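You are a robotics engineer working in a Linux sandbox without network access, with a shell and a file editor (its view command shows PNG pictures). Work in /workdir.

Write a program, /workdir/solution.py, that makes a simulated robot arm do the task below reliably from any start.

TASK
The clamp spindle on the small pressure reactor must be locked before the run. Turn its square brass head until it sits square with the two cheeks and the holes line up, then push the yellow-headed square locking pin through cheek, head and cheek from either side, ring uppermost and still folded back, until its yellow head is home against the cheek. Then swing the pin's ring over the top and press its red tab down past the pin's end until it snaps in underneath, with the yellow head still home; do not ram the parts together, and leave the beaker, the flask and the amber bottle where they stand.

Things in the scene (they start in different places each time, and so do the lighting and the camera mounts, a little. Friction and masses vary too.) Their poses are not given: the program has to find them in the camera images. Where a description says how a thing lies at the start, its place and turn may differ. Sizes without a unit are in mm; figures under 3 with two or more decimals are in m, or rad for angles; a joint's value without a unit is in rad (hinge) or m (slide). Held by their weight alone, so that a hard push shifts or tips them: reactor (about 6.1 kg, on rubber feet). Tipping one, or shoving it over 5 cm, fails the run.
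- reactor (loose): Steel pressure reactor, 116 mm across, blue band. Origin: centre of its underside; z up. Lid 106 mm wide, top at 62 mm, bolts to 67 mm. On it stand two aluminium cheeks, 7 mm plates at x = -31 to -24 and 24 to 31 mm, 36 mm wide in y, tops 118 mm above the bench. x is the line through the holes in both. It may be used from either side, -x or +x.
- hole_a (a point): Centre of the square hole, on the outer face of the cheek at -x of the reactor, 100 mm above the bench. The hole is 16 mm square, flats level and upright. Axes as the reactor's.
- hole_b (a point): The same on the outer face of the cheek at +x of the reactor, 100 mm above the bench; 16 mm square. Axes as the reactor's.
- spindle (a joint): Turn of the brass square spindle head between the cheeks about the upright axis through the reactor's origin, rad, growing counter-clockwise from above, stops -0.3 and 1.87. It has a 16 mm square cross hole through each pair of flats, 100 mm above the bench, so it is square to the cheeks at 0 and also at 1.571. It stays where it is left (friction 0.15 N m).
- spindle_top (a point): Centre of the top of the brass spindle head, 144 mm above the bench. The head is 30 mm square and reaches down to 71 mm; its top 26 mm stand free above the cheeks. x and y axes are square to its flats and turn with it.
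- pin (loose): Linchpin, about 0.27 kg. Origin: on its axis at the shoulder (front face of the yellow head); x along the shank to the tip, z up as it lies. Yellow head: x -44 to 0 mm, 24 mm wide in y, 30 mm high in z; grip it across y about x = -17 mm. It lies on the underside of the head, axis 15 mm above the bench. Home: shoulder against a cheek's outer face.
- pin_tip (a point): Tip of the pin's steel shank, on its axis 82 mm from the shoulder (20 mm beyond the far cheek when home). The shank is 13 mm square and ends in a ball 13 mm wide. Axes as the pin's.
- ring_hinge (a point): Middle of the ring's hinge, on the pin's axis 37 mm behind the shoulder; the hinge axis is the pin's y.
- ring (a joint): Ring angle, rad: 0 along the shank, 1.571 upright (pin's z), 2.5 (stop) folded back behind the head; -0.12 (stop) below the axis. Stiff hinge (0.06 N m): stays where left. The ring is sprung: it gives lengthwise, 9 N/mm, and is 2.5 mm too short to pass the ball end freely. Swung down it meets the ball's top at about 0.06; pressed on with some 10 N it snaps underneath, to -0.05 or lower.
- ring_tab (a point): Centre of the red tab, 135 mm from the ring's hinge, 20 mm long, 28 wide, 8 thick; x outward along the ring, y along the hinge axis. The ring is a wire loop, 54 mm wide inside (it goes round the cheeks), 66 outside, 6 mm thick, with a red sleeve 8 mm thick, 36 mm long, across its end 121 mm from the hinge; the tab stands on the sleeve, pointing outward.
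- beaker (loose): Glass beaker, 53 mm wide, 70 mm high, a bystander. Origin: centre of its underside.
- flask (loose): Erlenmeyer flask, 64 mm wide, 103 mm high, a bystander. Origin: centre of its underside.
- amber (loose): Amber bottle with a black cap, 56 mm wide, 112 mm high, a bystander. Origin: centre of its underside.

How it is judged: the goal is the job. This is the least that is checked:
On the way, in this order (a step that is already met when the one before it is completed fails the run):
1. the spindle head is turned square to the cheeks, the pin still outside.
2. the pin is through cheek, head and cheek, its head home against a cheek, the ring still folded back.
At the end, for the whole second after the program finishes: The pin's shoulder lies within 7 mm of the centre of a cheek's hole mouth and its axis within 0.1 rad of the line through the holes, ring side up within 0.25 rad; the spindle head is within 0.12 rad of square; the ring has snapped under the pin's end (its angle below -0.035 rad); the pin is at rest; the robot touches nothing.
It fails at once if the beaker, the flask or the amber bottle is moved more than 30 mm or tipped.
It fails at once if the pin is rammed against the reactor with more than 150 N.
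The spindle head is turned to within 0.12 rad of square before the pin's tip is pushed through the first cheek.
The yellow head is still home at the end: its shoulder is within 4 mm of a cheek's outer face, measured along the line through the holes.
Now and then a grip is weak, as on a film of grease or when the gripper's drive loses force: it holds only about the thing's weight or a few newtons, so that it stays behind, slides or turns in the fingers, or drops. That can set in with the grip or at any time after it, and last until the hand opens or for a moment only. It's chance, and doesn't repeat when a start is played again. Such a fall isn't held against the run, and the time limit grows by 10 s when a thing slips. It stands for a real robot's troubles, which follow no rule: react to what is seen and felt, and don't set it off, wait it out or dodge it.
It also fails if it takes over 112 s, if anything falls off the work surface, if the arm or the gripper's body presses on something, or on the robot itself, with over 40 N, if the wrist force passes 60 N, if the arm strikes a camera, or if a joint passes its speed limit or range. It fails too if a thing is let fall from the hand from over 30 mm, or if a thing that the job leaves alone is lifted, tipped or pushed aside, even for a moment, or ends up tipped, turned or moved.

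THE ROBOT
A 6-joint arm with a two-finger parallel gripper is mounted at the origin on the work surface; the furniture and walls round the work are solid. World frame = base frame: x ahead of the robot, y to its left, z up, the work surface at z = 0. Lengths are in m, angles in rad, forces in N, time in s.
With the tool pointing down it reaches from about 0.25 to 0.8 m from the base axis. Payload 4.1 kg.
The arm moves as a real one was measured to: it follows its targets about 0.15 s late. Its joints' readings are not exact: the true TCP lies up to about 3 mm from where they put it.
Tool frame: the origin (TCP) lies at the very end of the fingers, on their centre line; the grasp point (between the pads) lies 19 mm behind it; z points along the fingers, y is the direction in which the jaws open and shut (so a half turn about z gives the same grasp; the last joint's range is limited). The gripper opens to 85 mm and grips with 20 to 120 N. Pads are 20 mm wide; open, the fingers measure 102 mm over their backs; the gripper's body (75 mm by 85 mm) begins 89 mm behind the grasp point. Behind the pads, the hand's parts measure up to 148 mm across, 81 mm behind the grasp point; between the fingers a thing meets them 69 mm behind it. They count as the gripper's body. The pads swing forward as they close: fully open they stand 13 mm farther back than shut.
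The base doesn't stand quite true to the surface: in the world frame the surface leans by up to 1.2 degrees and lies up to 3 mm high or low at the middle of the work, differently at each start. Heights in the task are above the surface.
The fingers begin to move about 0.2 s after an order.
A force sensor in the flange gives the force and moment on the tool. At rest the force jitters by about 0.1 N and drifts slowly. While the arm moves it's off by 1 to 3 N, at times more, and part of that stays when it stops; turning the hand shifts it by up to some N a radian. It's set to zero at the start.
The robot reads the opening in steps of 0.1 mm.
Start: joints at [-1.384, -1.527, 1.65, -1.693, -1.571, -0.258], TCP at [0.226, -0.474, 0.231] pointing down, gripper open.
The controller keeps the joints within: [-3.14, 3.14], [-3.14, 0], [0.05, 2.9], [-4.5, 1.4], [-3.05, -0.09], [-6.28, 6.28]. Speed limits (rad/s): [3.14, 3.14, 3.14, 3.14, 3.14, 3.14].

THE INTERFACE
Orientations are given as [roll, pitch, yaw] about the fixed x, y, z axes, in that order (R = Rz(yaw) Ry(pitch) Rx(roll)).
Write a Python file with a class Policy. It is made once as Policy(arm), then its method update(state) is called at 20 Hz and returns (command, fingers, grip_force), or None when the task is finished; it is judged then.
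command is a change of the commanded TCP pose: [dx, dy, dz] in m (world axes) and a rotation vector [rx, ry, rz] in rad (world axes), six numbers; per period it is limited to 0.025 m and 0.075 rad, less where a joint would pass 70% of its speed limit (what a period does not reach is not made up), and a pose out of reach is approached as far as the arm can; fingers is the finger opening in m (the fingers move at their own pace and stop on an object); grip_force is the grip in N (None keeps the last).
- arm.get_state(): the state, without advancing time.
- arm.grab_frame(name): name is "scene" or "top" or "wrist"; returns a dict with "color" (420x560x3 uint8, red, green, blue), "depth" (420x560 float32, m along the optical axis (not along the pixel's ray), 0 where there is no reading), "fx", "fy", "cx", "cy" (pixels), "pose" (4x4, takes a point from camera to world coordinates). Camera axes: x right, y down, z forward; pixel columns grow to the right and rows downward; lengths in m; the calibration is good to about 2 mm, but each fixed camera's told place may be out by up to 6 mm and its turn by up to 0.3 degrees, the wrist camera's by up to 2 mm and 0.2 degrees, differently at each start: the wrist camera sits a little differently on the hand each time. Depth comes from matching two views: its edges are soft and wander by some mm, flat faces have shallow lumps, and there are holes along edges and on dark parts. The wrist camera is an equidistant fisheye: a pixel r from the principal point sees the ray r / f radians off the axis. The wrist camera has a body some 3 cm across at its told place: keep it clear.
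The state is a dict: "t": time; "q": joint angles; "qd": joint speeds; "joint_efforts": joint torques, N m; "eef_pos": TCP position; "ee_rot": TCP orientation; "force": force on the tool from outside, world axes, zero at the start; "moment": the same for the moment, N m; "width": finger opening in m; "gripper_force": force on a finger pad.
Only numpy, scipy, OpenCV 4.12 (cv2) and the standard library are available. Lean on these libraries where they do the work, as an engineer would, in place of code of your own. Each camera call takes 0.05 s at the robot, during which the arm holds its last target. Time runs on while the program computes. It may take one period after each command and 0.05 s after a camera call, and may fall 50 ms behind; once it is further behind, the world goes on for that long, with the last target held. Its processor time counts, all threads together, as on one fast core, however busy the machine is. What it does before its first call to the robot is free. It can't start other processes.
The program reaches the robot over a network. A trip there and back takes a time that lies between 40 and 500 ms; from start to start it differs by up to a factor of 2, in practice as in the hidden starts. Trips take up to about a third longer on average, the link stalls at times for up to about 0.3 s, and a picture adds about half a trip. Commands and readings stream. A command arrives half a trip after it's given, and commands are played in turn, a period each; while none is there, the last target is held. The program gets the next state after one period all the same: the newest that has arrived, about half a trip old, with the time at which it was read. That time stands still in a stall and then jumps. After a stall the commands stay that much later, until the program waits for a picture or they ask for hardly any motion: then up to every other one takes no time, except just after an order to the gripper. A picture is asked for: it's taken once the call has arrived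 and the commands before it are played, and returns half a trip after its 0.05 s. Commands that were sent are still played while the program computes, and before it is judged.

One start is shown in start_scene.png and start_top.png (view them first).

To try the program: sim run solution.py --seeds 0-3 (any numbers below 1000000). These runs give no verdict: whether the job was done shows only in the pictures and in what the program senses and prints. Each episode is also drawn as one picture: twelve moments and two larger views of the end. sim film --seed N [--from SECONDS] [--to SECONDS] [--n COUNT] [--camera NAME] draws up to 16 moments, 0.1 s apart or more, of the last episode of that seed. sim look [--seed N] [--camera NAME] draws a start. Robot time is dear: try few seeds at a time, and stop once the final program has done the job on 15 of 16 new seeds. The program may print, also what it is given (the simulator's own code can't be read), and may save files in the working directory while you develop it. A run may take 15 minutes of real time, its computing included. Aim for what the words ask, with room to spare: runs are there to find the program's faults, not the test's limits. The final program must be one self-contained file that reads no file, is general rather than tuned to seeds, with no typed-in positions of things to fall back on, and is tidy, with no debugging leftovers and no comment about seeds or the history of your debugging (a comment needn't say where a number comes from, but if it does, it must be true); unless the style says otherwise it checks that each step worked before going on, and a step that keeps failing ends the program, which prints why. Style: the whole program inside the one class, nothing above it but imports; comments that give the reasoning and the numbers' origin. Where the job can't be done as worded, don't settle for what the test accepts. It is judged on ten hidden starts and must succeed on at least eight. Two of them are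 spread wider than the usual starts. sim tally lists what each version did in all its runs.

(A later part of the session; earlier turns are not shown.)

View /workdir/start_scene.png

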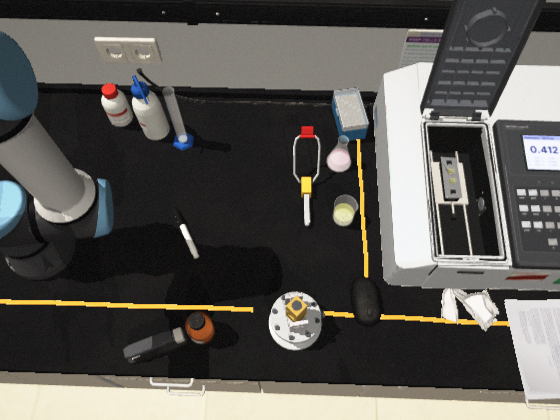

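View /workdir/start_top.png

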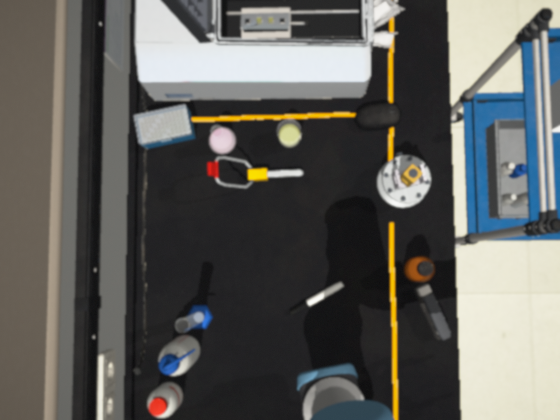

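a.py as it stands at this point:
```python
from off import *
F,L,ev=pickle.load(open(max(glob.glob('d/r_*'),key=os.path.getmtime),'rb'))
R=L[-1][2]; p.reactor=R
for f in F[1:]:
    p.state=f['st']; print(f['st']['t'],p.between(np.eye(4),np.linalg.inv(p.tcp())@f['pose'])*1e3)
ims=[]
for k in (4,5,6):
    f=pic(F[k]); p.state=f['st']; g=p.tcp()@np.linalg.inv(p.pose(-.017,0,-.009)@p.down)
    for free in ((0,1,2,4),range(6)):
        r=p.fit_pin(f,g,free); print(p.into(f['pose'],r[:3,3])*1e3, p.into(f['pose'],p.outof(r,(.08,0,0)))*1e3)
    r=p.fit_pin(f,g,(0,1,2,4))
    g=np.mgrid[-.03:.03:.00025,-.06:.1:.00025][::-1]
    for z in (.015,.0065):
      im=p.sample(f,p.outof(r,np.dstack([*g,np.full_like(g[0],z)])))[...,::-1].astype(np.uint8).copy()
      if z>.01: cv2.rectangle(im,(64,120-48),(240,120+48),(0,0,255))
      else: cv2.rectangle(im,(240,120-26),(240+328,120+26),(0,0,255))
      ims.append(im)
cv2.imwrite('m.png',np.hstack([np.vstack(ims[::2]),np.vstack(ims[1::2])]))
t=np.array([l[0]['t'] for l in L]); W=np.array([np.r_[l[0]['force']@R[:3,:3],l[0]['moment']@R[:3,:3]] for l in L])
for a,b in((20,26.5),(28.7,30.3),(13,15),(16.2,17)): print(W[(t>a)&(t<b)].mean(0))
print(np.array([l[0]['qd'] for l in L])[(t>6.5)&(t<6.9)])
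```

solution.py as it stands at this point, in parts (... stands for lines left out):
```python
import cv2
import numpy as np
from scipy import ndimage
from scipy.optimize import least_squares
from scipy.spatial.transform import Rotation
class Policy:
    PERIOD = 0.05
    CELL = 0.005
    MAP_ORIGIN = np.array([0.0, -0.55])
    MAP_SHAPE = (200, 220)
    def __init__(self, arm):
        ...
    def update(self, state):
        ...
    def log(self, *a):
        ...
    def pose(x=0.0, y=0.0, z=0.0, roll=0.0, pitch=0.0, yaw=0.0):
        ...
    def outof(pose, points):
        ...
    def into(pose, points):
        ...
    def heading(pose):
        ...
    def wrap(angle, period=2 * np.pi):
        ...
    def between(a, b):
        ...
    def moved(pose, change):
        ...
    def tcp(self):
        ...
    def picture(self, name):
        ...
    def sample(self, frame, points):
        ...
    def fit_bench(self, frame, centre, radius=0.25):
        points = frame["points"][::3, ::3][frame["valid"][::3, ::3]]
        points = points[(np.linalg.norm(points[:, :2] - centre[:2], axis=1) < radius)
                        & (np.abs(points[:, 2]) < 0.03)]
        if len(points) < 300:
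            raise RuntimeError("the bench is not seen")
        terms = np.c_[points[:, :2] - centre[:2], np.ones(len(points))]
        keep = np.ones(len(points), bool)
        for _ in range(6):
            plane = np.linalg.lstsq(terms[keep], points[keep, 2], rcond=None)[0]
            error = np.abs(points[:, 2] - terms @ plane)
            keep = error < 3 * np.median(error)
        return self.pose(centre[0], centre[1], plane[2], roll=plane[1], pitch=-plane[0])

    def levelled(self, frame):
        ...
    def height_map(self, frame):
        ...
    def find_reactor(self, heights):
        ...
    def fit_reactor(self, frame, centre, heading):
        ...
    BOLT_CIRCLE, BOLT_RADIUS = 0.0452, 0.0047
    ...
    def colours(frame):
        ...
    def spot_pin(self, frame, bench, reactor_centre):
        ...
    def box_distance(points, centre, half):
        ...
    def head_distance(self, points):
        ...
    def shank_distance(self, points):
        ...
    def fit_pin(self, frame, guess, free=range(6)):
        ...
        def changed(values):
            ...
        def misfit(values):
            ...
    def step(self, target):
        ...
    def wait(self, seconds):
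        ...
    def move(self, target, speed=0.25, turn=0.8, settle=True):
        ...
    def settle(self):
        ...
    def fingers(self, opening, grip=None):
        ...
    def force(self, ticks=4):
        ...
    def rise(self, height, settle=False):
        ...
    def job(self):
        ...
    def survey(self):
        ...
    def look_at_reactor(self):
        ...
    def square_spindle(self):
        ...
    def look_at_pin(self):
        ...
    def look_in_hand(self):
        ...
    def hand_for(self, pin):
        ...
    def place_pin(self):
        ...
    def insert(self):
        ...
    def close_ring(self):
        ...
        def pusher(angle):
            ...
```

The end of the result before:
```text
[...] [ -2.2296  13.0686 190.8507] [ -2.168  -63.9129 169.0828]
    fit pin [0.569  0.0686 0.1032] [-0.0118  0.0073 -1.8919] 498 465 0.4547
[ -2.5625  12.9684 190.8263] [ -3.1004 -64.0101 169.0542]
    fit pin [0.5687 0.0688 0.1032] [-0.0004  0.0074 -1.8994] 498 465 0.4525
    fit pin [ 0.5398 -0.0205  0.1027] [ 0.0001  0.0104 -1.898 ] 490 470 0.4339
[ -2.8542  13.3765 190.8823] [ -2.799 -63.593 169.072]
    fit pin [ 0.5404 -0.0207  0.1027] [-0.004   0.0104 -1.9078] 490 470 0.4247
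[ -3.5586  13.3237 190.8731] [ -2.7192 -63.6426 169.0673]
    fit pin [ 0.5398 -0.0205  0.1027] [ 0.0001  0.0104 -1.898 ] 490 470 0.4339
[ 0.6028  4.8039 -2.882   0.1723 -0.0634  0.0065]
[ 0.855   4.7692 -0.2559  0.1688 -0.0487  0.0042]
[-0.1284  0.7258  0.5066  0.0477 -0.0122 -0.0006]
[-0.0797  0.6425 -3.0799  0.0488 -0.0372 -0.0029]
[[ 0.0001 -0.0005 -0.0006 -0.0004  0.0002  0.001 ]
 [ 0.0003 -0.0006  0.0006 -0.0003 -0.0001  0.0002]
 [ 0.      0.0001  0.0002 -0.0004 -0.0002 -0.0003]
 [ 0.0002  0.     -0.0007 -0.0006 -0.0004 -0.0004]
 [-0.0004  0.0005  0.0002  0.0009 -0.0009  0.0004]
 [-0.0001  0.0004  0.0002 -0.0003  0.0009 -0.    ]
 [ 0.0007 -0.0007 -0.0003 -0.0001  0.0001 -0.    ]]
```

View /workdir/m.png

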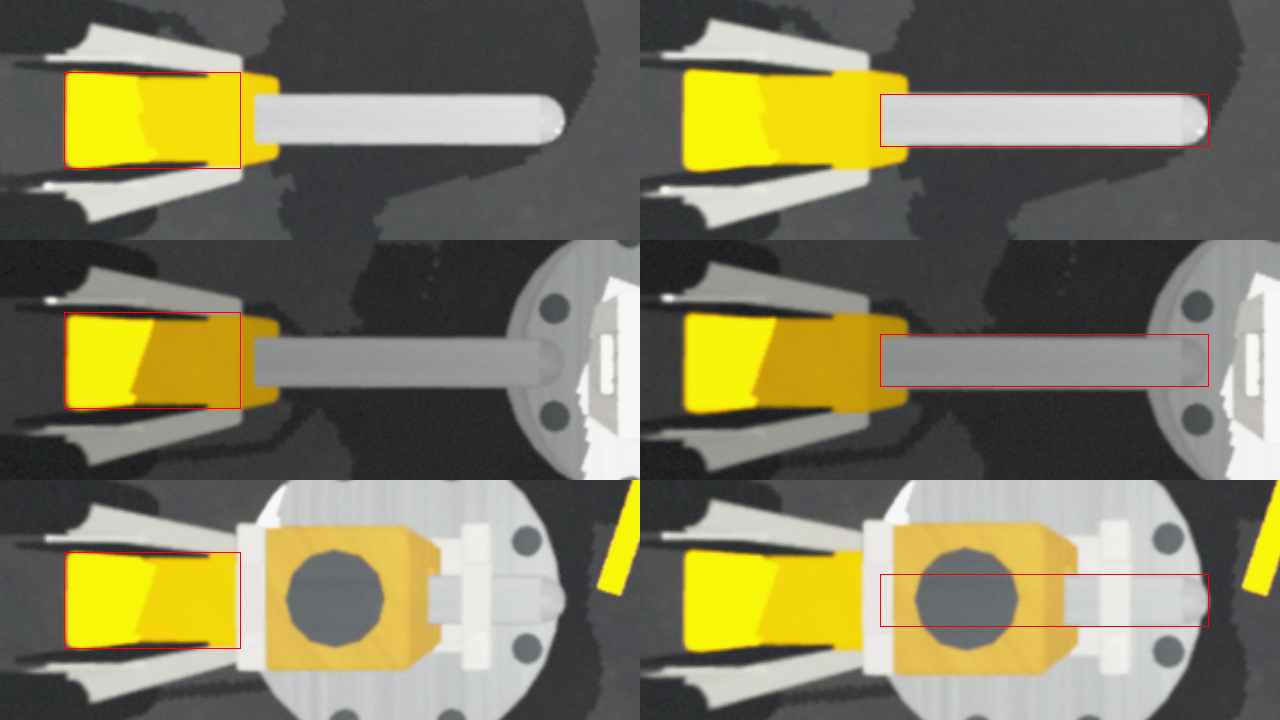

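```bash
cd /workdir; cat > solution.py <<'E'
import cv2
import numpy as np
from scipy import ndimage
from scipy.optimize import least_squares
from scipy.spatial.transform import Rotation


class Policy:
    """Squares the reactor's spindle, pushes the linchpin home and snaps its ring shut.

    The job is one generator that yields a command per period. The top camera finds things
    roughly and maps the obstacles; all fine measuring is done with the wrist camera. The holes
    and the pin in the hand are both seen through it at the same hand orientation, so the
    error in its told place cancels.

    Poses are 4x4 matrices, lengths are in m. The reactor's frame is kept with x along the
    direction of insertion and z square to the (leaning) bench. Sizes of the parts are from the
    task's description unless a comment says otherwise.
    """

    class Failure(Exception):
        """A step cannot be done; the program ends."""

    class Setback(Exception):
        """The pin slipped or met something; it has to be gripped afresh."""

    PERIOD = 0.05
    HOLE_Z = 0.100
    HOME_X = -0.031         # outer face of the near cheek, where the shoulder ends up
    SHANK = 0.082
    HINGE_X = -0.037
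    FOLDED = 2.5            # ring angle at its stop
    # Eight lid bolts, the first half a pitch off the line of the holes: measured in wrist pictures.
    BOLT_CIRCLE, BOLT_RADIUS = 0.0452, 0.0047
    # Grip a little behind the advised -17 mm: the wrist moment puts the balance point near
    # -22 mm, and the 20 mm pads still clear the hinge. The fingertips stay 6 mm off the bench.
    GRIP_X, GRIP_Z = -0.019, -0.009
    PIN_OPENING = 0.046     # 11 mm to spare on either side of the head, yet slim among the glassware
    TRAVEL_Z = 0.175        # fingertips 30 mm over the spindle, the tallest loose thing
    STIFFNESS = 8000.0      # of the arm against a fixed thing, N/m: measured, 15 N for 2 mm
    HOME_GAP = 0.0025       # 4 mm are allowed; the measurement is good to about 1 mm
    # Obstacle map: 5 mm cells over the arm's reach.
    CELL, MAP_ORIGIN, MAP_SHAPE = 0.005, np.array([0.0, -0.55]), (200, 220)

    def __init__(self, arm):
        self.arm = arm
        self.state = None
        self.goal = None            # the commanded TCP pose
        self.opening, self.grip = 0.085, 40.0
        self.down = self.pose(roll=np.pi)
        self.camera_mount = None    # the wrist camera in the tool frame
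        self.reactor = None
        self.pin = None             # where the pin was last seen
        self.held = None            # the pin in the tool frame
        self.watch_grip = False
        self.free_space = None
        self.map_shift = np.zeros(2)
        self.steps = self.job()

    def update(self, state):
        self.state = state
        if self.goal is None:
            self.goal = self.tcp()
        try:
            return next(self.steps), self.opening, self.grip
        except StopIteration:
            self.report("done: the pin is home and its ring has snapped under")
        except self.Failure as why:
            self.report(f"stopped: {why}")
        return None

    def report(self, text):
        print(f"{self.state['t']:5.1f} s  {text}")

    # ---------------------------------------------------------------- the job

    def job(self):
        yield from self.survey()
        yield from self.square_spindle()
        yield from self.place_pin()
        yield from self.close_ring()

    def survey(self):
        """Finds the reactor, the pin and the free space, and chooses the side to work from."""
        self.opening = 0.055    # clears the spindle head even across its corners (42 mm)
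        self.camera_mount = np.linalg.inv(self.tcp()) @ self.arm.grab_frame("wrist")["pose"]
        for camera in ("top", "scene", "top", "scene"):
            frame = self.picture(camera)
            heights = self.height_map(frame)
            centre = self.find_reactor(heights)
            if centre is not None:
                self.reactor = self.fit_bench(frame, centre, 0.35)
                self.pin = self.spot_pin(frame)
                if self.pin is not None:
                    break
        else:
            raise self.Failure("the fixed cameras do not show both the reactor and the pin")
        self.map_free_space(heights)
        self.reactor = self.reactor @ self.pose(yaw=self.heading(self.pin))
        self.skew = yield from self.look_at_reactor()
        # The reactor, seen by both cameras, takes the fixed one's placing error out of the map.
        self.map_shift = centre - self.reactor[:2, 3]

        # The side the pin already points to needs the least turning; leave it only for more room.
        other = self.reactor @ self.pose(yaw=np.pi)
        room, other_room = self.working_room(self.reactor), self.working_room(other)
        if room < 0.015 and other_room > room:
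            self.reactor = other
        self.report(f"room to work: {room * 1e3:.0f} mm on the pin's side, {other_room * 1e3:.0f} mm on the other")

    def square_spindle(self):
        """Turns the head to the nearest square position, which always lies between its stops."""
        for _ in range(4):
            # The fingertips stay 6 mm above the cheeks, which leaves 20 mm of the head to hold.
            hand = self.pose(z=0.124) @ self.down
            skewed = self.reactor @ self.pose(yaw=self.skew)
            self.opening = 0.055
            yield from self.move(skewed @ self.pose(z=0.04) @ hand, settle=False)
            yield from self.move(skewed @ hand)
            free = yield from self.steady_force()
            yield from self.fingers(0.0, 30.0)
            # Off centre, the jaws lean on the reactor; give way by as much as the arm is bent.
            side_force = ((yield from self.steady_force()) - free) @ skewed[:3, 1]
            hand = self.pose(y=np.clip(side_force / self.STIFFNESS, -0.003, 0.003)) @ hand
            yield from self.move(skewed @ hand, settle=False)
            yield from self.move(self.reactor @ hand, turn=0.5)
            yield from self.fingers(0.050)
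            self.skew = yield from self.look_at_reactor()
            self.report(f"spindle {self.skew:+.3f} rad from square")
            # 0.035 rad costs 1 mm of the 3 mm of play along the 30 mm hole.
            if abs(self.skew) < 0.035:
                return
        raise self.Failure("the spindle head does not stay square to the cheeks")

    def place_pin(self):
        """Brings the pin home from wherever it is: on the bench, or part way in after a slip."""
        blocked = False
        for attempt in range(7):
            yield from self.look_at_pin()
            inside = self.depth_in_holes(self.pin) > 0.010
            if inside and self.gap() < self.HOME_GAP:
                self.report(f"pin home, gap {self.gap() * 1e3:.1f} mm")
                return
            if attempt == 6:
                break
            trail = []
            try:
                yield from self.grasp_pin()
                if not inside:
                    yield from self.carry_pin(trail)
                blocked = not (yield from self.push_pin())
                if blocked:
                    raise self.Setback("the pin meets resistance")
            except self.Setback as why:
                self.report(f"{why}; gripping again")
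                self.watch_grip = False
                # From 25 mm in, the pin is inside the spindle head and hangs safely by itself.
                if self.holding() and self.depth_in_holes(self.tcp() @ self.held) < 0.025:
                    yield from self.put_down(trail)
            self.watch_grip = False
            self.pin = self.tcp() @ self.held
            yield from self.fingers(self.PIN_OPENING)
            if blocked and self.depth_in_holes(self.pin) == 0:
                blocked = False
                self.skew = yield from self.look_at_reactor()
                if abs(self.skew) >= 0.035:
                    yield from self.square_spindle()
        raise self.Failure("the pin does not go home")

    def grasp_pin(self):
        grasp = self.pose(self.GRIP_X, 0, self.GRIP_Z) @ self.down
        self.held = np.linalg.inv(grasp)
        yield from self.move(self.pin @ self.pose(z=0.04) @ grasp, settle=False)
        yield from self.move(self.pin @ grasp)
        yield from self.fingers(0.0, 60.0)
        self.watch_grip = True

    def carry_pin(self, trail):
        """Takes the pin to 12 mm before the hole, noting the hand's waypoints in `trail`."""
        x, y, z = self.into(self.reactor, self.pin[:3, 3])
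        yaw = self.heading(np.linalg.inv(self.reactor) @ self.pin)
        lifted = self.reactor @ self.pose(x, y, max(z + 0.025, 0.040), yaw=yaw)
        yield from self.move(self.hand_for(lifted))
        trail.append(self.goal)
        # The first look also takes in the camera's own 2 mm and the jaws centring the head.
        self.look_in_hand(0.006, 0.08)

        # Carry as low as the obstacles allow, so that a pin that slips out lands softly and
        # upright. It rises with its tip 20 mm off the reactor's wall.
        routes = []
        for height in (0.040, 0.070, 0.100, 0.140, 0.180, 0.220):
            height = max(height, z + 0.025)
            start = self.reactor @ self.pose(x, y, height, yaw=yaw)
            end = self.reactor @ self.pose(-0.160, 0, height)
            routes.append((min(self.route_room(start, end), 0.015), -height, start, end))
        _, _, start, end = max(routes, key=lambda route: route[:2])
        for pin in (start, end, self.reactor @ self.pose(-0.160, 0, self.HOLE_Z)):
            yield from self.move(self.hand_for(pin), settle=False)
            trail.append(self.goal)
        yield from self.move(self.hand_for(self.pin_at_depth(-0.012)))
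        self.look_in_hand()

    def push_pin(self):
        """Slides the pin along the holes, giving way sideways. False if it is blocked."""
        depth = max(self.depth_in_holes(self.tcp() @ self.held), 0) or -0.005
        yield from self.move(self.hand_for(self.pin_at_depth(depth)))
        free = yield from self.steady_force()
        aside, next_look, stalled = np.zeros(2), depth + 0.016, 0.0
        while depth < self.SHANK + 0.004:
            force = (self.state["force"] - free) @ self.reactor[:3, :3]
            # The ball end turns a miss into a side force. Follow what exceeds the sensor's 2 N of
            # wander, with a time constant of 1 s: well above the 0.4 s that the answer is late.
            aside += self.PERIOD / self.STIFFNESS * (force[1:] - np.clip(force[1:], -2, 2))
            aside = np.clip(aside, -0.005, 0.005)
            if force[0] < -4 and depth > self.SHANK - 0.002:
                break
            if force[0] < -8:
                stalled += self.PERIOD
                depth -= self.PERIOD * 0.002
                if stalled > 2.5 or force[0] < -25:
                    yield from self.move(self.hand_for(self.pin_at_depth(depth - 0.004, aside)))
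                    return False
            else:
                # Slowly where the tip enters and where the shoulder lands: the arm runs on for
                # 0.4 s after a touch, which at 3 mm/s adds 10 N.
                speed = 0.008 if depth < 0.008 else 0.020 if depth < self.SHANK - 0.004 else 0.003
                depth += self.PERIOD * (min(speed, 0.003) if force[0] < -3 else speed)
            yield from self.step(self.hand_for(self.pin_at_depth(depth, aside)))
            # A weak grip lets the pin stay behind without a force to show for it, so look often
            # enough that the pads cannot run off the head in between.
            if next_look < depth < self.SHANK - 0.010:
                next_look = depth + 0.018
                self.look_in_hand(keep=True)
        yield from self.settle()
        return True

    def put_down(self, trail):
        """Goes back the way the pin came until there is bare bench below, and lays it there."""
        if not trail:
            if self.depth_in_holes(self.tcp() @ self.held) == 0:
                return
            trail = [self.hand_for(self.reactor @ self.pose(-0.160, 0, self.HOLE_Z))]
        while trail and self.height(self.goal) > 0.06:
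            back = trail.pop()
            if self.height(back) > 0.06:
                yield from self.move(back, settle=False)
        # With the lightest grip a pin that has turned in the fingers turns back on the bench.
        self.grip = 20.0
        # It can have slid down by 25 mm at most; feel for the bench from there.
        yield from self.move(self.at_height(min(self.height(self.goal), 0.038)), speed=0.08)
        yield from self.feel(self.at_height(0.007), 0.012, 6.0)

    def close_ring(self):
        """Swings and snaps the ring with the shut fingertips, then checks ring and head."""
        angle = self.FOLDED
        for attempt in range(4):
            if angle > -0.05:
                yield from self.swing_ring(angle)
                yield from self.press_tab(0.002 * attempt)
            else:
                yield from self.nudge_head()
            angle = yield from self.look_at_ring()
            self.report(f"ring at {angle:+.3f} rad, gap {self.gap() * 1e3:.1f} mm")
            if angle <= -0.05 and self.gap() < self.HOME_GAP:
                return
        raise self.Failure("the ring does not snap under with the head home")

    def over_hinge(self, x, z):
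        """The hand pointing down, its tip x ahead of and z above the ring's hinge."""
        return self.reactor @ self.pose(self.HOME_X - self.gap() + self.HINGE_X + x, 0, self.HOLE_Z + z) @ self.down

    def pusher(self, angle):
        """Fingertip place (x, z from the hinge) that has the ring at `angle`.

        Up to the upright the pads' front edge pushes the tab's end (145 mm out, 4 mm off the
        ring's plane); beyond it their tip rides on the tab's face. The contact keeps sliding
        upward or outward, so friction neither jams the ring nor draws the pin back.
        """
        reach = np.interp(angle, (0.2, np.pi / 2, np.pi / 2 + 0.1), (0.147, 0.132, 0.145))
        overlap = np.interp(angle, (np.pi / 2, np.pi / 2 + 0.1, 2.6), (0.0, 0.013, 0.022))
        edge = (reach + 0.004j) * np.exp(1j * angle)
        return edge.real - 0.010, edge.imag - overlap

    def swing_ring(self, angle):
        # Start clear of the tab: the pin sags tail-down in its play, which adds 0.05 rad.
        first = max(angle, 0.1) + 0.12
        x, z = self.pusher(first)
        self.opening, self.grip = 0.0, 20.0
        clear = max(0.145 * np.sin(angle) + 0.030, self.TRAVEL_Z - self.HOLE_Z)
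        yield from self.rise(self.HOLE_Z + clear)
        yield from self.move(self.over_hinge(x - 0.010, clear), settle=False)
        yield from self.move(self.over_hinge(x - 0.010, z))
        free = yield from self.steady_force()
        yield from self.move(self.over_hinge(x, z), settle=False)
        for passing in np.arange(first, 0.15, -0.025):
            yield from self.step(self.over_hinge(*self.pusher(passing)))
            # The hinge takes under 1 N at the tab; much more means the ring has caught.
            if np.linalg.norm(self.state["force"] - free) > 15:
                self.report("the ring catches on the way over")
                yield from self.move(self.over_hinge(*self.pusher(min(passing + 0.3, first))))
                return

    def press_tab(self, deeper):
        # The pads span 127 to 147 mm from the hinge, clear of the ball (119 mm). They go down
        # until the ring is at about -0.1 rad, between snapped (-0.05) and its stop (-0.12), and
        # 4 mm outward: the ring has to stretch that way, and the drag keeps the head home.
        yield from self.move(self.over_hinge(0.137, 0.018))
        yield from self.feel(self.over_hinge(0.141, -0.0105 - deeper), 0.008, 18.0)

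    def nudge_head(self):
        """Pushes the back of the yellow head (7 mm behind the hinge) with the shut fingertips."""
        self.opening = 0.0
        yield from self.move(self.over_hinge(-0.023, self.TRAVEL_Z - self.HOLE_Z))
        yield from self.move(self.over_hinge(-0.023, -0.008))
        yield from self.feel(self.over_hinge(-0.013 + self.gap(), -0.008), 0.004, 6.0)
        yield from self.move(self.over_hinge(-0.023, -0.008), settle=False)

    # ---------------------------------------------------------------- looking

    def look_at_reactor(self):
        """Measures the reactor from straight above; returns the head's turn from square."""
        yield from self.rise(self.TRAVEL_Z)
        for _ in range(4):
            yield from self.move(self.reactor @ self.pose(-self.camera_mount[0, 3], 0, self.TRAVEL_Z) @ self.down)
            frame = self.picture("wrist")
            found = self.fit_reactor(frame)
            if found:
                self.reactor, skew = found
                # Only from within its 30 mm does the head show its top and none of its sides.
                if np.linalg.norm(self.into(self.reactor, frame["pose"][:3, 3])[:2]) < 0.014:
                    return skew
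        raise self.Failure("the wrist camera cannot measure the reactor")

    def look_at_pin(self):
        """Measures the loose pin from close by; searches from higher up if it is not there."""
        self.opening = self.PIN_OPENING
        for search in range(4):
            x, y, z = self.into(self.reactor, self.pin[:3, 3])
            yaw = self.heading(np.linalg.inv(self.reactor) @ self.pin)
            above = self.reactor @ self.pose(x, y, yaw=yaw) @ self.pose(-0.035)
            view = above @ self.pose(z=max(z + 0.075, 0.09) if np.hypot(x, y) > 0.13 else self.TRAVEL_Z) @ self.down
            if np.linalg.norm(self.between(self.goal, view)[:2]) > 0.03:
                yield from self.rise(self.TRAVEL_Z)
                yield from self.move(above @ self.pose(z=self.TRAVEL_Z) @ self.down, settle=False)
            yield from self.move(view)
            frame = self.picture("wrist")
            pin = self.fit_pin(frame, self.pin)
            if pin is not None:
                self.pin = pin
                return
            pin = self.spot_pin(frame)
            if pin is None:
                yield from self.move(above @ self.pose(-0.04 * search, 0, 0.28) @ self.down)
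                pin = self.spot_pin(self.picture("wrist"))
            if pin is None:
                pin = self.spot_pin(self.picture("scene"))
            if pin is not None:
                self.pin = pin
        raise self.Failure("the pin cannot be found")

    def look_in_hand(self, shift=0.002, turn=0.03, keep=False):
        """Measures the pin in the fingers; a setback if it has moved by over `shift` or `turn`."""
        frame = self.picture("wrist")
        hand = frame["pose"] @ np.linalg.inv(self.camera_mount)
        # The flat pads fix its roll and yaw.
        pin = self.fit_pin(frame, hand @ self.held, free=(0, 1, 2, 4))
        if pin is None:
            raise self.Setback("the pin is not where it was gripped")
        # Depth edges wander, so the sideways place is taken from the yellow outline.
        x, y = np.mgrid[-0.040:-0.004:0.001, -0.020:0.0201:0.00025]
        top = self.sample(frame, self.outof(pin, np.dstack([x, y, np.full_like(x, 0.015)])))
        yellow = self.warmth(top) > 0.5
        if yellow.any():
            pin = pin @ self.pose(y=y[yellow].mean())
        before, self.held = self.held, np.linalg.inv(hand) @ pin
        change = self.between(before, self.held)
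        if np.linalg.norm(change[:3]) > shift or np.linalg.norm(change[3:]) > turn:
            raise self.Setback("the pin has moved in the fingers")
        if keep:
            self.held = before

    def look_at_ring(self):
        """Measures the pin in the holes; returns the ring's angle."""
        yield from self.rise(self.TRAVEL_Z)
        self.opening = 0.060
        for height in (0.20, 0.28):
            yield from self.move(self.reactor @ self.pose(-0.04, 0, height) @ self.down)
            frame = self.picture("wrist")
            pin = self.fit_pin(frame, self.pin)
            if pin is None:
                continue
            self.pin = pin
            x, y, z = self.into(pin, frame["points"][self.colours(frame)[1]]).T
            spots = x - self.HINGE_X + 1j * z
            spots = spots[(np.abs(y) < 0.012) & (np.abs(np.abs(spots) - 0.135) < 0.010)]
            if len(spots) > 40:
                # The camera sees the tab's face, 4 mm off the ring's plane.
                return np.median(np.angle(spots)) - 0.004 / 0.135
        if pin is None:
            raise self.Failure("the pin is no longer seen in the holes")
        return self.FOLDED      # only there does the hand hide the tab

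    # ---------------------------------------------------------------- where the pin is

    def holding(self):
        """The 24 mm head reads 20.6 mm at 60 N and the shank about 10; empty fingers shut."""
        return self.state["width"] > 0.006

    def hand_for(self, pin):
        return pin @ np.linalg.inv(self.held)

    def pin_at_depth(self, depth, aside=(0.0, 0.0)):
        return self.reactor @ self.pose(self.HOME_X - self.SHANK + depth, aside[0], self.HOLE_Z + aside[1])

    def depth_in_holes(self, pin):
        """How far the tip is past the near cheek's face; 0 if it is not in the hole."""
        x, y, z = self.into(self.reactor, self.outof(pin, (self.SHANK, 0, 0)))
        return max(x - self.HOME_X, 0) if abs(y) < 0.010 and abs(z - self.HOLE_Z) < 0.012 else 0

    def gap(self):
        return self.HOME_X - self.into(self.reactor, self.pin[:3, 3])[0]

    # ---------------------------------------------------------------- free space

    def map_free_space(self, heights):
        """Distance to the nearest obstacle on a 10 mm grid, the reactor and the pin left out."""
        cells = np.dstack([*np.indices(self.MAP_SHAPE) * self.CELL, np.zeros(self.MAP_SHAPE)])
        cells[..., :2] += self.MAP_ORIGIN
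        x, y, _ = np.moveaxis(self.into(self.pin, cells), -1, 0)
        pin = (x > -0.170) & (x < 0.095) & (np.abs(y) < np.where(x < -0.035, 0.045, 0.022))
        reactor = np.linalg.norm(cells[..., :2] - self.reactor[:2, 3], axis=2) < 0.072
        heights = np.where(pin | reactor, 0, heights)
        # Soft depth clips thin necks and glass, so whatever stands up counts as the tallest bystander.
        heights = np.where(heights > 0.045, np.maximum(heights, 0.112), heights)
        heights = ndimage.maximum_filter(heights, 2)[::2, ::2]
        solid = np.arange(30) * 0.01 < np.where(heights > 0.012, heights, 0)[..., None]
        self.free_space = ndimage.distance_transform_edt(~solid, sampling=0.01)

    def room(self, points):
        cells = np.c_[points[:, :2] + self.map_shift - self.MAP_ORIGIN, self.into(self.reactor, points)[:, 2]]
        return ndimage.map_coordinates(self.free_space, cells.T / 0.01, order=1, mode="nearest").min()

    def outline(self):
        """Points on the underside and flanks of the gripped pin and the hand, in the pin's frame."""
        shank = [(x, 0, -0.007) for x in np.linspace(0, self.SHANK, 6)]
        head = [(x, 0.012, -0.015) for x in (-0.044, -0.022, 0)]
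        ring = [(self.HINGE_X + r * np.cos(self.FOLDED), y, r * np.sin(self.FOLDED))
                for r in np.linspace(0.025, 0.145, 7) for y in (0, 0.033)]
        hand = [(self.GRIP_X + x, y, z) for x in (-0.015, 0.015)
                for y, z in ((0.030, self.GRIP_Z), (0.045, 0.04), (0.074, 0.09))]
        half = np.array(shank + head + ring + hand)
        return np.vstack([half, half * (1, -1, 1)])

    def working_room(self, reactor):
        """Least clearance while inserting along this frame's x and pressing the tab beyond."""
        outline = self.outline()
        points = [self.outof(reactor @ self.pose(x, 0, self.HOLE_Z), outline) for x in np.linspace(-0.16, -0.03, 8)]
        return self.room(np.vstack(points + [self.outof(reactor, [(0.085, 0, 0.08)])]))

    def route_room(self, start, end):
        outline, change = self.outline(), self.between(start, end)
        points = np.vstack([self.outof(self.moved(start, change * k), outline) for k in np.linspace(0, 1, 25)])
        x, y, z = self.into(self.reactor, points).T
        # The reactor as two cylinders: its body with the bolts, and cheeks with spindle.
        reactor = min(np.maximum(np.hypot(x, y) - radius, z - top).min()
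                      for radius, top in ((0.058, 0.067), (0.036, 0.144)))
        return min(self.room(points), reactor)

    # ---------------------------------------------------------------- pictures

    def picture(self, camera):
        """A frame with each pixel's place in the world added."""
        frame = dict(self.arm.grab_frame(camera))
        depth = frame["depth"]
        v, u = np.indices(depth.shape)
        x, y = (u - frame["cx"]) / frame["fx"], (v - frame["cy"]) / frame["fy"]
        if camera == "wrist":
            off_axis = np.maximum(np.hypot(x, y), 1e-9)
            x, y = np.array([x, y]) * np.tan(off_axis) / off_axis
        frame["points"] = self.outof(frame["pose"], np.dstack([x * depth, y * depth, depth]))
        frame["valid"] = depth > 0
        return frame

    def sample(self, frame, points):
        """The wrist picture's colours at a grid of world points."""
        x, y, z = np.moveaxis(self.into(frame["pose"], points), -1, 0)
        radius = np.maximum(np.hypot(x, y), 1e-9)
        scale = np.arctan2(radius, z) / radius
        u = (frame["cx"] + frame["fx"] * x * scale).astype(np.float32)
        v = (frame["cy"] + frame["fy"] * y * scale).astype(np.float32)
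        return cv2.remap(frame["color"].astype(np.float32), u, v, cv2.INTER_LINEAR)

    @staticmethod
    def warmth(colour):
        """Red against blue, the same in sun and shadow: steel 0, brass 0.5, the pin's head 0.9."""
        return (colour[..., 0] - colour[..., 2]) / (colour[..., 0] + colour[..., 2] + 10)

    @staticmethod
    def colours(frame):
        """Masks of the yellow, red and bare metal pixels that have a depth."""
        hue, saturation, value = np.moveaxis(cv2.cvtColor(frame["color"], cv2.COLOR_RGB2HSV), -1, 0)
        yellow = (hue >= 19) & (hue <= 35) & (saturation > 150) & (value > 70)
        red = ((hue <= 6) | (hue >= 172)) & (saturation > 140) & (value > 40)
        grey = (saturation < 70) & (value > 70)
        return yellow & frame["valid"], red & frame["valid"], grey & frame["valid"]

    def fit_bench(self, frame, centre, radius):
        """A frame lying on the bench at `centre`, from a plane fitted with outliers trimmed."""
        points = frame["points"][::3, ::3][frame["valid"][::3, ::3]]
        points = points[(np.linalg.norm(points[:, :2] - centre[:2], axis=1) < radius)
                        & (np.abs(points[:, 2]) < 0.03)]
        if len(points) < 300:
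            raise self.Failure("the bench is not seen")
        terms = np.c_[points[:, :2] - centre[:2], np.ones(len(points))]
        keep = np.ones(len(points), bool)
        for _ in range(6):
            plane = np.linalg.lstsq(terms[keep], points[keep, 2], rcond=None)[0]
            error = np.abs(points[:, 2] - terms @ plane)
            keep = error < 3 * np.median(error)
        return self.pose(centre[0], centre[1], plane[2], roll=plane[1], pitch=-plane[0])

    def height_map(self, frame):
        middle = self.MAP_ORIGIN + np.array(self.MAP_SHAPE) * self.CELL / 2
        points = frame["points"][frame["valid"]]
        above = self.into(self.fit_bench(frame, middle, 0.35), points)[:, 2]
        cells = np.round((points[:, :2] - self.MAP_ORIGIN) / self.CELL).astype(int)
        inside = ((cells >= 0) & (cells < self.MAP_SHAPE)).all(axis=1)
        heights = np.zeros(self.MAP_SHAPE, np.float32)
        np.maximum.at(heights, tuple(cells[inside].T), above[inside].astype(np.float32))
        return cv2.medianBlur(heights, 3)

    def find_reactor(self, heights):
        """Where the map best shows a tall middle, a ring of lid and low ground all round."""
        radius = np.hypot(*np.mgrid[-17:18, -17:18]) * self.CELL
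        score = 0.0
        for inner, outer, low, high in ((0, 0.014, 0.100, 0.165), (0.038, 0.050, 0.045, 0.085),
                                        (0.072, 0.085, -1, 0.035)):
            ring = ((radius >= inner) & (radius <= outer)).astype(np.float32)
            level = ((heights > low) & (heights < high)).astype(np.float32)
            score = score + cv2.filter2D(level, -1, ring / ring.sum()) / 3
        if score.max() < 0.75:
            return None
        return self.MAP_ORIGIN + np.array(np.unravel_index(np.argmax(score), score.shape)) * self.CELL

    def fit_reactor(self, frame):
        """The reactor's pose and the head's turn from square, or None. Plane places are complex."""
        # Centre and flats of the head: first and fourth moments of the brass square, 144 mm up.
        base = self.fit_bench(frame, self.reactor[:2, 3], 0.25)
        pitch = 0.00025
        x, y = np.mgrid[-0.045:0.045:pitch, -0.045:0.045:pitch]
        top = self.sample(frame, self.outof(base, np.dstack([x, y, np.full_like(x, 0.144)])))
        labels, count = ndimage.label(ndimage.binary_fill_holes(self.warmth(top) > 0.2))
        if count == 0:
            return None
        spots = (x + 1j * y)[labels == 1 + np.argmax(np.bincount(labels.ravel())[1:])]
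        middle, side = spots.mean(), np.sqrt(len(spots)) * pitch
        flats = np.angle(-np.sum((spots - middle) ** 4)) / 4
        base = base @ self.pose(middle.real, middle.imag)

        # The cheeks hardly differ from the lid in colour; depth gives their line and the height.
        x, y, z = self.into(base, frame["points"][frame["valid"]]).T
        radius = np.hypot(x, y)
        cheeks = (np.abs(z - 0.118) < 0.004) & (radius > 0.024) & (radius < 0.038)
        lid = (np.abs(z - 0.062) < 0.004) & (radius > 0.036) & (radius < 0.050)
        if not 0.027 < side < 0.038 or cheeks.sum() < 100 or lid.sum() < 100:
            return None
        base = base @ self.pose(z=(np.median(z[cheeks]) - 0.118 + np.median(z[lid]) - 0.062) / 2)
        line, heading = np.angle(np.sum((x[cheeks] + 1j * y[cheeks]) ** 2)) / 2, self.heading(self.reactor)
        yaw = heading + self.wrap(line - heading, np.pi)

        # That line is good to 0.03 rad. The dark bolt heads sharpen it: take the turn at which
        # the picture is darkest just inside their rims against just outside.
        yaws = yaw + np.arange(-0.2, 0.2, 0.002)
        bolts = self.BOLT_CIRCLE * np.exp(1j * (yaws[:, None] + (np.arange(8) + 0.5) * np.pi / 4))
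        rim = np.exp(2j * np.pi * np.arange(24) / 24)
        shade = []
        for reach in (self.BOLT_RADIUS - 0.0007, self.BOLT_RADIUS + 0.0007):
            spots = (bolts[..., None] + reach * rim).reshape(len(yaws), -1)
            where = np.dstack([spots.real, spots.imag, np.full(spots.shape, 0.067)])
            shade.append(np.log(self.sample(frame, self.outof(base, where)).mean(axis=2) + 5))
        contrast = ndimage.gaussian_filter1d(np.clip(shade[1] - shade[0], -0.1, 0.6).mean(axis=1), 3)
        if contrast.max() > 0.1:
            yaw = yaws[np.argmax(contrast)]
        return base @ self.pose(yaw=yaw), self.wrap(flats - yaw, np.pi / 2)

    def spot_pin(self, frame):
        """A rough pose of the pin anywhere in a picture, or None.

        It is a raised yellow patch (the floor tape is flat) with a narrow steel bar running out
        from it, best of all with the red tab on the far side.
        """
        x, y, z = np.moveaxis(self.into(self.reactor, frame["points"]), -1, 0)
        spots = x + 1j * y
        loose = (np.abs(spots) > np.where(z < 0.075, 0.062, 0.040)) & (z > 0.004) & (z < 0.13)
        yellow, red, grey = self.colours(frame)
        labels, _ = ndimage.label(yellow & loose & (z > 0.012))
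        best, best_score = None, 0.7
        for label in np.flatnonzero(np.bincount(labels.ravel())[1:] >= 40) + 1:
            patch = labels == label
            middle, level = spots[patch].mean(), np.median(z[patch])
            if not 0.008 < np.std(spots[patch]) < 0.024:
                continue
            steel = grey & loose & (np.abs(spots - middle) < 0.1) & (z > 0.4 * level)
            bar, tabs = spots[steel] - middle, spots[red] - middle
            for yaw in np.arange(0, 2 * np.pi, 0.05):
                along = bar * np.exp(-1j * yaw)
                on, left, right = (
                    np.mean(np.histogram(along.real[np.abs(along.imag - offset) < 0.003], 8, (0.032, 0.096))[0] > 0)
                    for offset in (0, -0.018, 0.018))
                score = on - (left + right) / 2 + 0.4 * (np.sum(np.abs(tabs + 0.123 * np.exp(1j * yaw)) < 0.05) > 10)
                if score > best_score:
                    centre = self.pose(middle.real, middle.imag, max(level - 0.015, 0.015), yaw=yaw)
                    best, best_score = self.reactor @ centre @ self.pose(0.022), score
        return best

    def fit_pin(self, frame, guess, free=(0, 1, 2, 3, 4, 5)):
        """Fits head and shank to the yellow and steel points near `guess`; None if they disagree.

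        `free` lists which of x, y, z, roll, pitch and yaw may change.
        """
        yellow, _, grey = self.colours(frame)
        points, yellow = frame["points"][yellow | grey], yellow[yellow | grey]
        x, y, z = self.into(self.reactor, points).T
        scenery = ((z < 0.008) | ((np.hypot(x, y) < 0.061) & (z < 0.075))
                   | ((np.abs(x) < 0.0325) & (np.abs(y) < 0.022) & (z < 0.15)))
        near = ~scenery & (np.linalg.norm(points - self.outof(guess, (0.02, 0, 0)), axis=1) < 0.1)
        points, yellow = points[near], yellow[near]
        free, pin = list(free), guess

        def changed(values):
            change = np.zeros(6)
            change[free] = values
            return pin @ self.pose(*change)

        def misfit(values):
            trial = changed(values)
            return np.r_[self.head_distance(self.into(trial, head)), self.shank_distance(self.into(trial, shank))]

        for gate in (0.025, 0.008, 0.004):
            local = self.into(pin, points)
            head = points[yellow & (self.head_distance(local) < 1.5 * gate)]
            shank = points[~yellow & (local[:, 0] > 0.004) & (self.shank_distance(local) < gate)]
            if len(head) < 150 or len(shank) < 100:
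                return None
            head, shank = head[::1 + len(head) // 500], shank[::1 + len(shank) // 500]
            fit = least_squares(misfit, np.zeros(len(free)), loss="soft_l1", f_scale=gate / 8, ftol=1e-3,
                                x_scale=np.array([0.001, 0.001, 0.001, 0.05, 0.02, 0.02])[free], max_nfev=15)
            pin = changed(fit.x)
        # A true fit leaves about 0.5 mm, the depth's own noise.
        return pin if np.median(np.abs(fit.fun)) < 0.0012 else None

    def head_distance(self, points):
        return self.box_distance(points, (-0.022, 0, 0), (0.022, 0.012, 0.015))

    def shank_distance(self, points):
        return np.minimum(self.box_distance(points, (0.0355, 0, 0), (0.040, 0.0065, 0.0065)),
                          np.linalg.norm(points - (0.0755, 0, 0), axis=1) - 0.0065)

    # ---------------------------------------------------------------- moving

    def step(self, target):
        """One period's command."""
        if self.watch_grip and (self.state["width"] < 0.016 or self.state["gripper_force"] < 0.4 * self.grip):
            raise self.Setback("the grip has given way")
        change, self.goal = self.between(self.goal, target), target
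        yield change

    def move(self, target, speed=0.25, turn=0.8, settle=True):
        """A straight move with cosine speed, at most 1 m/s2 and well within the joints' limits."""
        start, change = self.goal, self.between(self.goal, target)
        distance, angle = np.linalg.norm(change[:3]), np.linalg.norm(change[3:])
        seconds = max(distance / speed, angle / turn, np.sqrt(5 * distance), np.sqrt(angle))
        for phase in np.linspace(0, np.pi, int(seconds / self.PERIOD) + 2)[1:]:
            yield from self.step(self.moved(start, change * (1 - np.cos(phase)) / 2))
        if settle:
            yield from self.settle()

    def settle(self):
        """Waits until the arm has caught up, or has stood for a while bent by a contact."""
        begun, moving = self.state["t"], self.state["t"]
        while self.state["t"] < begun + 2.0 and self.state["t"] < moving + 0.5:
            error = self.between(self.tcp(), self.goal)
            if np.abs(self.state["qd"]).max() > 0.01:
                moving = self.state["t"]
            elif np.linalg.norm(error[:3]) < 0.0005 and np.linalg.norm(error[3:]) < 0.003:
                return
            yield from self.step(self.goal)

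    def rise(self, height):
        if height > self.height(self.goal) + 0.001:
            yield from self.move(self.at_height(height), settle=False)

    def feel(self, target, speed, limit):
        """Creeps towards `target` until the force has changed by `limit`."""
        free = yield from self.steady_force()
        start, change = self.goal, self.between(self.goal, target)
        for part in np.linspace(0, 1, int(np.linalg.norm(change[:3]) / speed / self.PERIOD) + 2)[1:]:
            if np.linalg.norm(self.state["force"] - free) > limit:
                break
            yield from self.step(self.moved(start, change * part))
        yield from self.settle()

    def fingers(self, opening, grip=None):
        """Orders an opening and waits until the fingers are there or have stopped on something."""
        self.opening, self.grip = opening, grip or self.grip
        begun, widths = self.state["t"], []
        while self.state["t"] < begun + 1.5:
            yield from self.step(self.goal)
            now, width = self.state["t"], self.state["width"]
            widths.append((now, width))
            steady = np.ptp([earlier for t, earlier in widths if t > now - 0.16]) < 0.0003
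            if abs(width - opening) < 0.002 or (opening == 0 and steady and self.state["gripper_force"] > 5):
                return

    def steady_force(self):
        """The force over 0.2 s. The sensor's offset follows the hand's turn, so each touch has its own zero."""
        readings = []
        for _ in range(4):
            yield from self.step(self.goal)
            readings.append(self.state["force"])
        return np.mean(readings, axis=0)

    def tcp(self):
        return self.pose(*self.state["eef_pos"], *self.state["ee_rot"])

    def height(self, pose):
        return self.into(self.reactor, pose[:3, 3])[2]

    def at_height(self, height):
        """The commanded pose, shifted to `height` above the bench."""
        return self.moved(self.goal, np.r_[(height - self.height(self.goal)) * self.reactor[:3, 2], 0, 0, 0])

    # ---------------------------------------------------------------- geometry

    @staticmethod
    def pose(x=0.0, y=0.0, z=0.0, roll=0.0, pitch=0.0, yaw=0.0):
        pose = np.eye(4)
        pose[:3, :3] = Rotation.from_euler("xyz", [roll, pitch, yaw]).as_matrix()
        pose[:3, 3] = x, y, z
        return pose

    @staticmethod
    def outof(pose, points):
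        return np.asarray(points) @ pose[:3, :3].T + pose[:3, 3]

    @staticmethod
    def into(pose, points):
        return (np.asarray(points) - pose[:3, 3]) @ pose[:3, :3]

    @staticmethod
    def between(start, end):
        """The shift and rotation vector from one pose to another."""
        return np.r_[end[:3, 3] - start[:3, 3], Rotation.from_matrix(end[:3, :3] @ start[:3, :3].T).as_rotvec()]

    @staticmethod
    def moved(pose, change):
        result = np.eye(4)
        result[:3, :3] = Rotation.from_rotvec(change[3:]).as_matrix() @ pose[:3, :3]
        result[:3, 3] = pose[:3, 3] + change[:3]
        return result

    @staticmethod
    def heading(pose):
        return np.arctan2(pose[1, 0], pose[0, 0])

    @staticmethod
    def wrap(angle, period):
        return (angle + period / 2) % period - period / 2

    @staticmethod
    def box_distance(points, centre, half):
        """Signed distance from the surface of a box."""
        excess = np.abs(points - centre) - half
        return np.linalg.norm(np.maximum(excess, 0), axis=1) + np.minimum(excess.max(axis=1), 0)
E
cat > wrap.txt <<'E'

import pickle, time
Base = Policy
class Policy(Base):
    def __init__(s, arm):
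        s.F=[]; s.L=[]; s.ev=[]; super().__init__(arm)
        s.fn='/workdir/d/r_%d.pkl'%(time.time()*1000%1e9)
    def log(s,*a):
        np.set_printoptions(precision=3,suppress=True,linewidth=200)
        m='      %.1f '%s.state['t']+' '.join(x if isinstance(x,str) else str(np.round(x,3)) for x in a); s.ev.append(m); print(m)
    def rel(s,T):
        if T is None: return ['None']
        T=np.linalg.inv(s.reactor)@T; return [(T[:3,3]*1e3).round(1),Rotation.from_matrix(T[:3,:3]).as_euler('xyz')]
    def picture(s,n):
        f=super().picture(n); s.F.append(dict({k:f[k] for k in('color','depth','fx','fy','cx','cy','pose')},name=n,st=s.state,reactor=s.reactor,pin=s.pin)); return f
    def fit_pin(s,f,g,**k):
        r=super().fit_pin(f,g,**k)
        if not k: s.log('fit',*s.rel(r))
        return r
    def spot_pin(s,f):
        r=super().spot_pin(f); s.log('spot',*s.rel(r)); return r
    def fit_reactor(s,f):
        r=super().fit_reactor(f); s.log('reactor',*([r[0][:3,3]*1e3,s.heading(r[0]),r[1]] if r else ['None'])); return r
    def look_in_hand(s,*a,**k):
        b=s.held
        try: super().look_in_hand(*a,**k)
        finally:
            if not k or s.held is not b: s.log('inhand',(s.between(b,s.held)*1e3).round(1))
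    def update(s,st):
        try: r=super().update(st)
        except Exception:
            import traceback; print(traceback.format_exc()); r=None
        s.L.append((st,s.goal,s.reactor,s.opening))
        if r is None: print(s.fn); pickle.dump((s.F,s.L,s.ev),open(s.fn,'wb'))
        return r
E
cat solution.py wrap.txt > dev.py; sim run dev.py --seeds 1-4
```

```text
seed 1: ran (48.78 s, 0.06 s of it while the program computed)
  peaks (forces smoothed over 0.04 s; joint_speed as a share of its limit): {'wrist_N': 19.47, 'joint_speed': 0.48}
  printed:
          0.0 spot [-97.7 133.6  15. ] [ 0.     0.    -1.883]
          4.0 reactor [589.562  62.228   0.82 ] -1.247 0.622
      4.0 s  room to work: 82 mm on the pin's side, 76 mm on the other
          12.5 reactor [588.5    64.162   0.626] -1.247 0.006
     12.5 s  spindle +0.006 rad from square
          14.8 fit [-154.1  -45.5   15.3] [-0.003  0.002 -0.56 ]
          18.1 inhand [-0.5 -2.5  0.4 -0.   0.6  0. ]
          20.7 inhand [-0.   0.   0.   0.  -1.4 -0. ]
          32.1 fit [-32.3  -0.4  98.4] [-0.013 -0.052  0.005]
     32.1 s  pin home, gap 1.3 mm
          47.1 fit [-33.   -0.8  98.4] [ 0.008 -0.052  0.003]
     47.1 s  ring at -0.101 rad, gap 2.0 mm
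     47.1 s  done: the pin is home and its ring has snapped under
    /workdir/d/r_218465417.pkl
seed 2: ran (47.15 s)
  peaks (forces smoothed over 0.04 s; joint_speed as a share of its limit): {'wrist_N': 13.19, 'joint_speed': 0.47}
  printed:
          0.0 spot [-63.  289.9  15. ] [ 0.     0.    -2.233]
          3.2 reactor [ 610.809 -164.953   -1.174] -1.847 -0.702
      3.2 s  room to work: 70 mm on the pin's side, 8 mm on the other
          10.7 reactor [ 610.415 -164.197   -1.15 ] -1.848 -0.007
     10.7 s  spindle -0.007 rad from square
          13.2 fit [-257.5 -139.5   15.2] [ 0.01   0.001 -0.346]
          16.5 inhand [ 0.2 -0.8  0.7 -0.   0.1 -0. ]
          19.2 inhand [-0.1 -0.   0.   0.  -2.1  0. ]
          30.5 fit [-33.1  -1.   98.2] [ 0.023 -0.049  0.003]
     30.5 s  pin home, gap 2.1 mm
          45.5 fit [-32.7  -0.5  98.2] [ 0.    -0.05  -0.005]
     45.5 s  ring at -0.104 rad, gap 1.7 mm
     45.5 s  done: the pin is home and its ring has snapped under
    /workdir/d/r_218465650.pkl
seed 3: ran (45.87 s)
  peaks (forces smoothed over 0.04 s; joint_speed as a share of its limit): {'wrist_N': 14.43, 'joint_speed': 0.42}
  printed:
          0.0 spot [-95.2 201.7  15. ] [ 0.     0.    -1.583]
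          3.3 reactor [615.034 -64.526   1.225] -1.371 0.385
      3.3 s  room to work: 109 mm on the pin's side, 70 mm on the other
          10.4 reactor [614.892 -64.186   1.219] -1.371 -0.005
     10.4 s  spindle -0.005 rad from square
          12.7 fit [-210.2  -48.9   15.3] [ 0.009  0.    -0.082]
          15.9 inhand [-0.7 -1.1  0.6 -0.  -1.4  0. ]
          18.3 inhand [-0.1  0.  -0.  -0.   0.8 -0. ]
          29.4 fit [-33.1   0.2  98.2] [ 0.014 -0.053  0.005]
     29.4 s  pin home, gap 2.1 mm
          44.2 fit [-32.5  -0.4  98.3] [-0.004 -0.051  0.001]
     44.2 s  ring at -0.104 rad, gap 1.5 mm
     44.2 s  done: the pin is home and its ring has snapped under
    /workdir/d/r_218465361.pkl
seed 4: ran (49.28 s, 0.08 s of it while the program computed)
  peaks (forces smoothed over 0.04 s; joint_speed as a share of its limit): {'wrist_N': 12.0, 'joint_speed': 0.36}
  printed:
          0.0 spot [-175.   371.9   15. ] [ 0.     0.    -1.133]
          3.1 reactor [ 599.789 -115.153    3.757] -1.854 -0.694
      3.1 s  room to work: 40 mm on the pin's side, 31 mm on the other
          12.0 reactor [ 600.124 -116.426    3.923] -1.855 -0.004
     12.0 s  spindle -0.004 rad from square
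          15.1 fit [-307.5 -275.3   15.8] [-0.008  0.     0.758]
          18.3 inhand [ 0.1 -1.1  0.4  0.  -2.1  0. ]
          21.4 inhand [ 0.1  0.   0.1 -0.   0.5 -0. ]
          32.6 fit [-32.8  -0.6  98.2] [ 0.022 -0.051  0.011]
     32.6 s  pin home, gap 1.8 mm
          47.7 fit [-32.6  -0.9  98.2] [ 0.027 -0.052  0.004]
     47.7 s  ring at -0.107 rad, gap 1.6 mm
     47.7 s  done: the pin is home and its ring has snapped under
    /workdir/d/r_218465515.pkl
seed 1 drawn, picture: /workdir/pics/film_7_1.png
seed 2 drawn, picture: /workdir/pics/film_7_2.png
seed 3 drawn, picture: /workdir/pics/film_7_3.png
seed 4 drawn, picture: /workdir/pics/film_7_4.png
4 run
```

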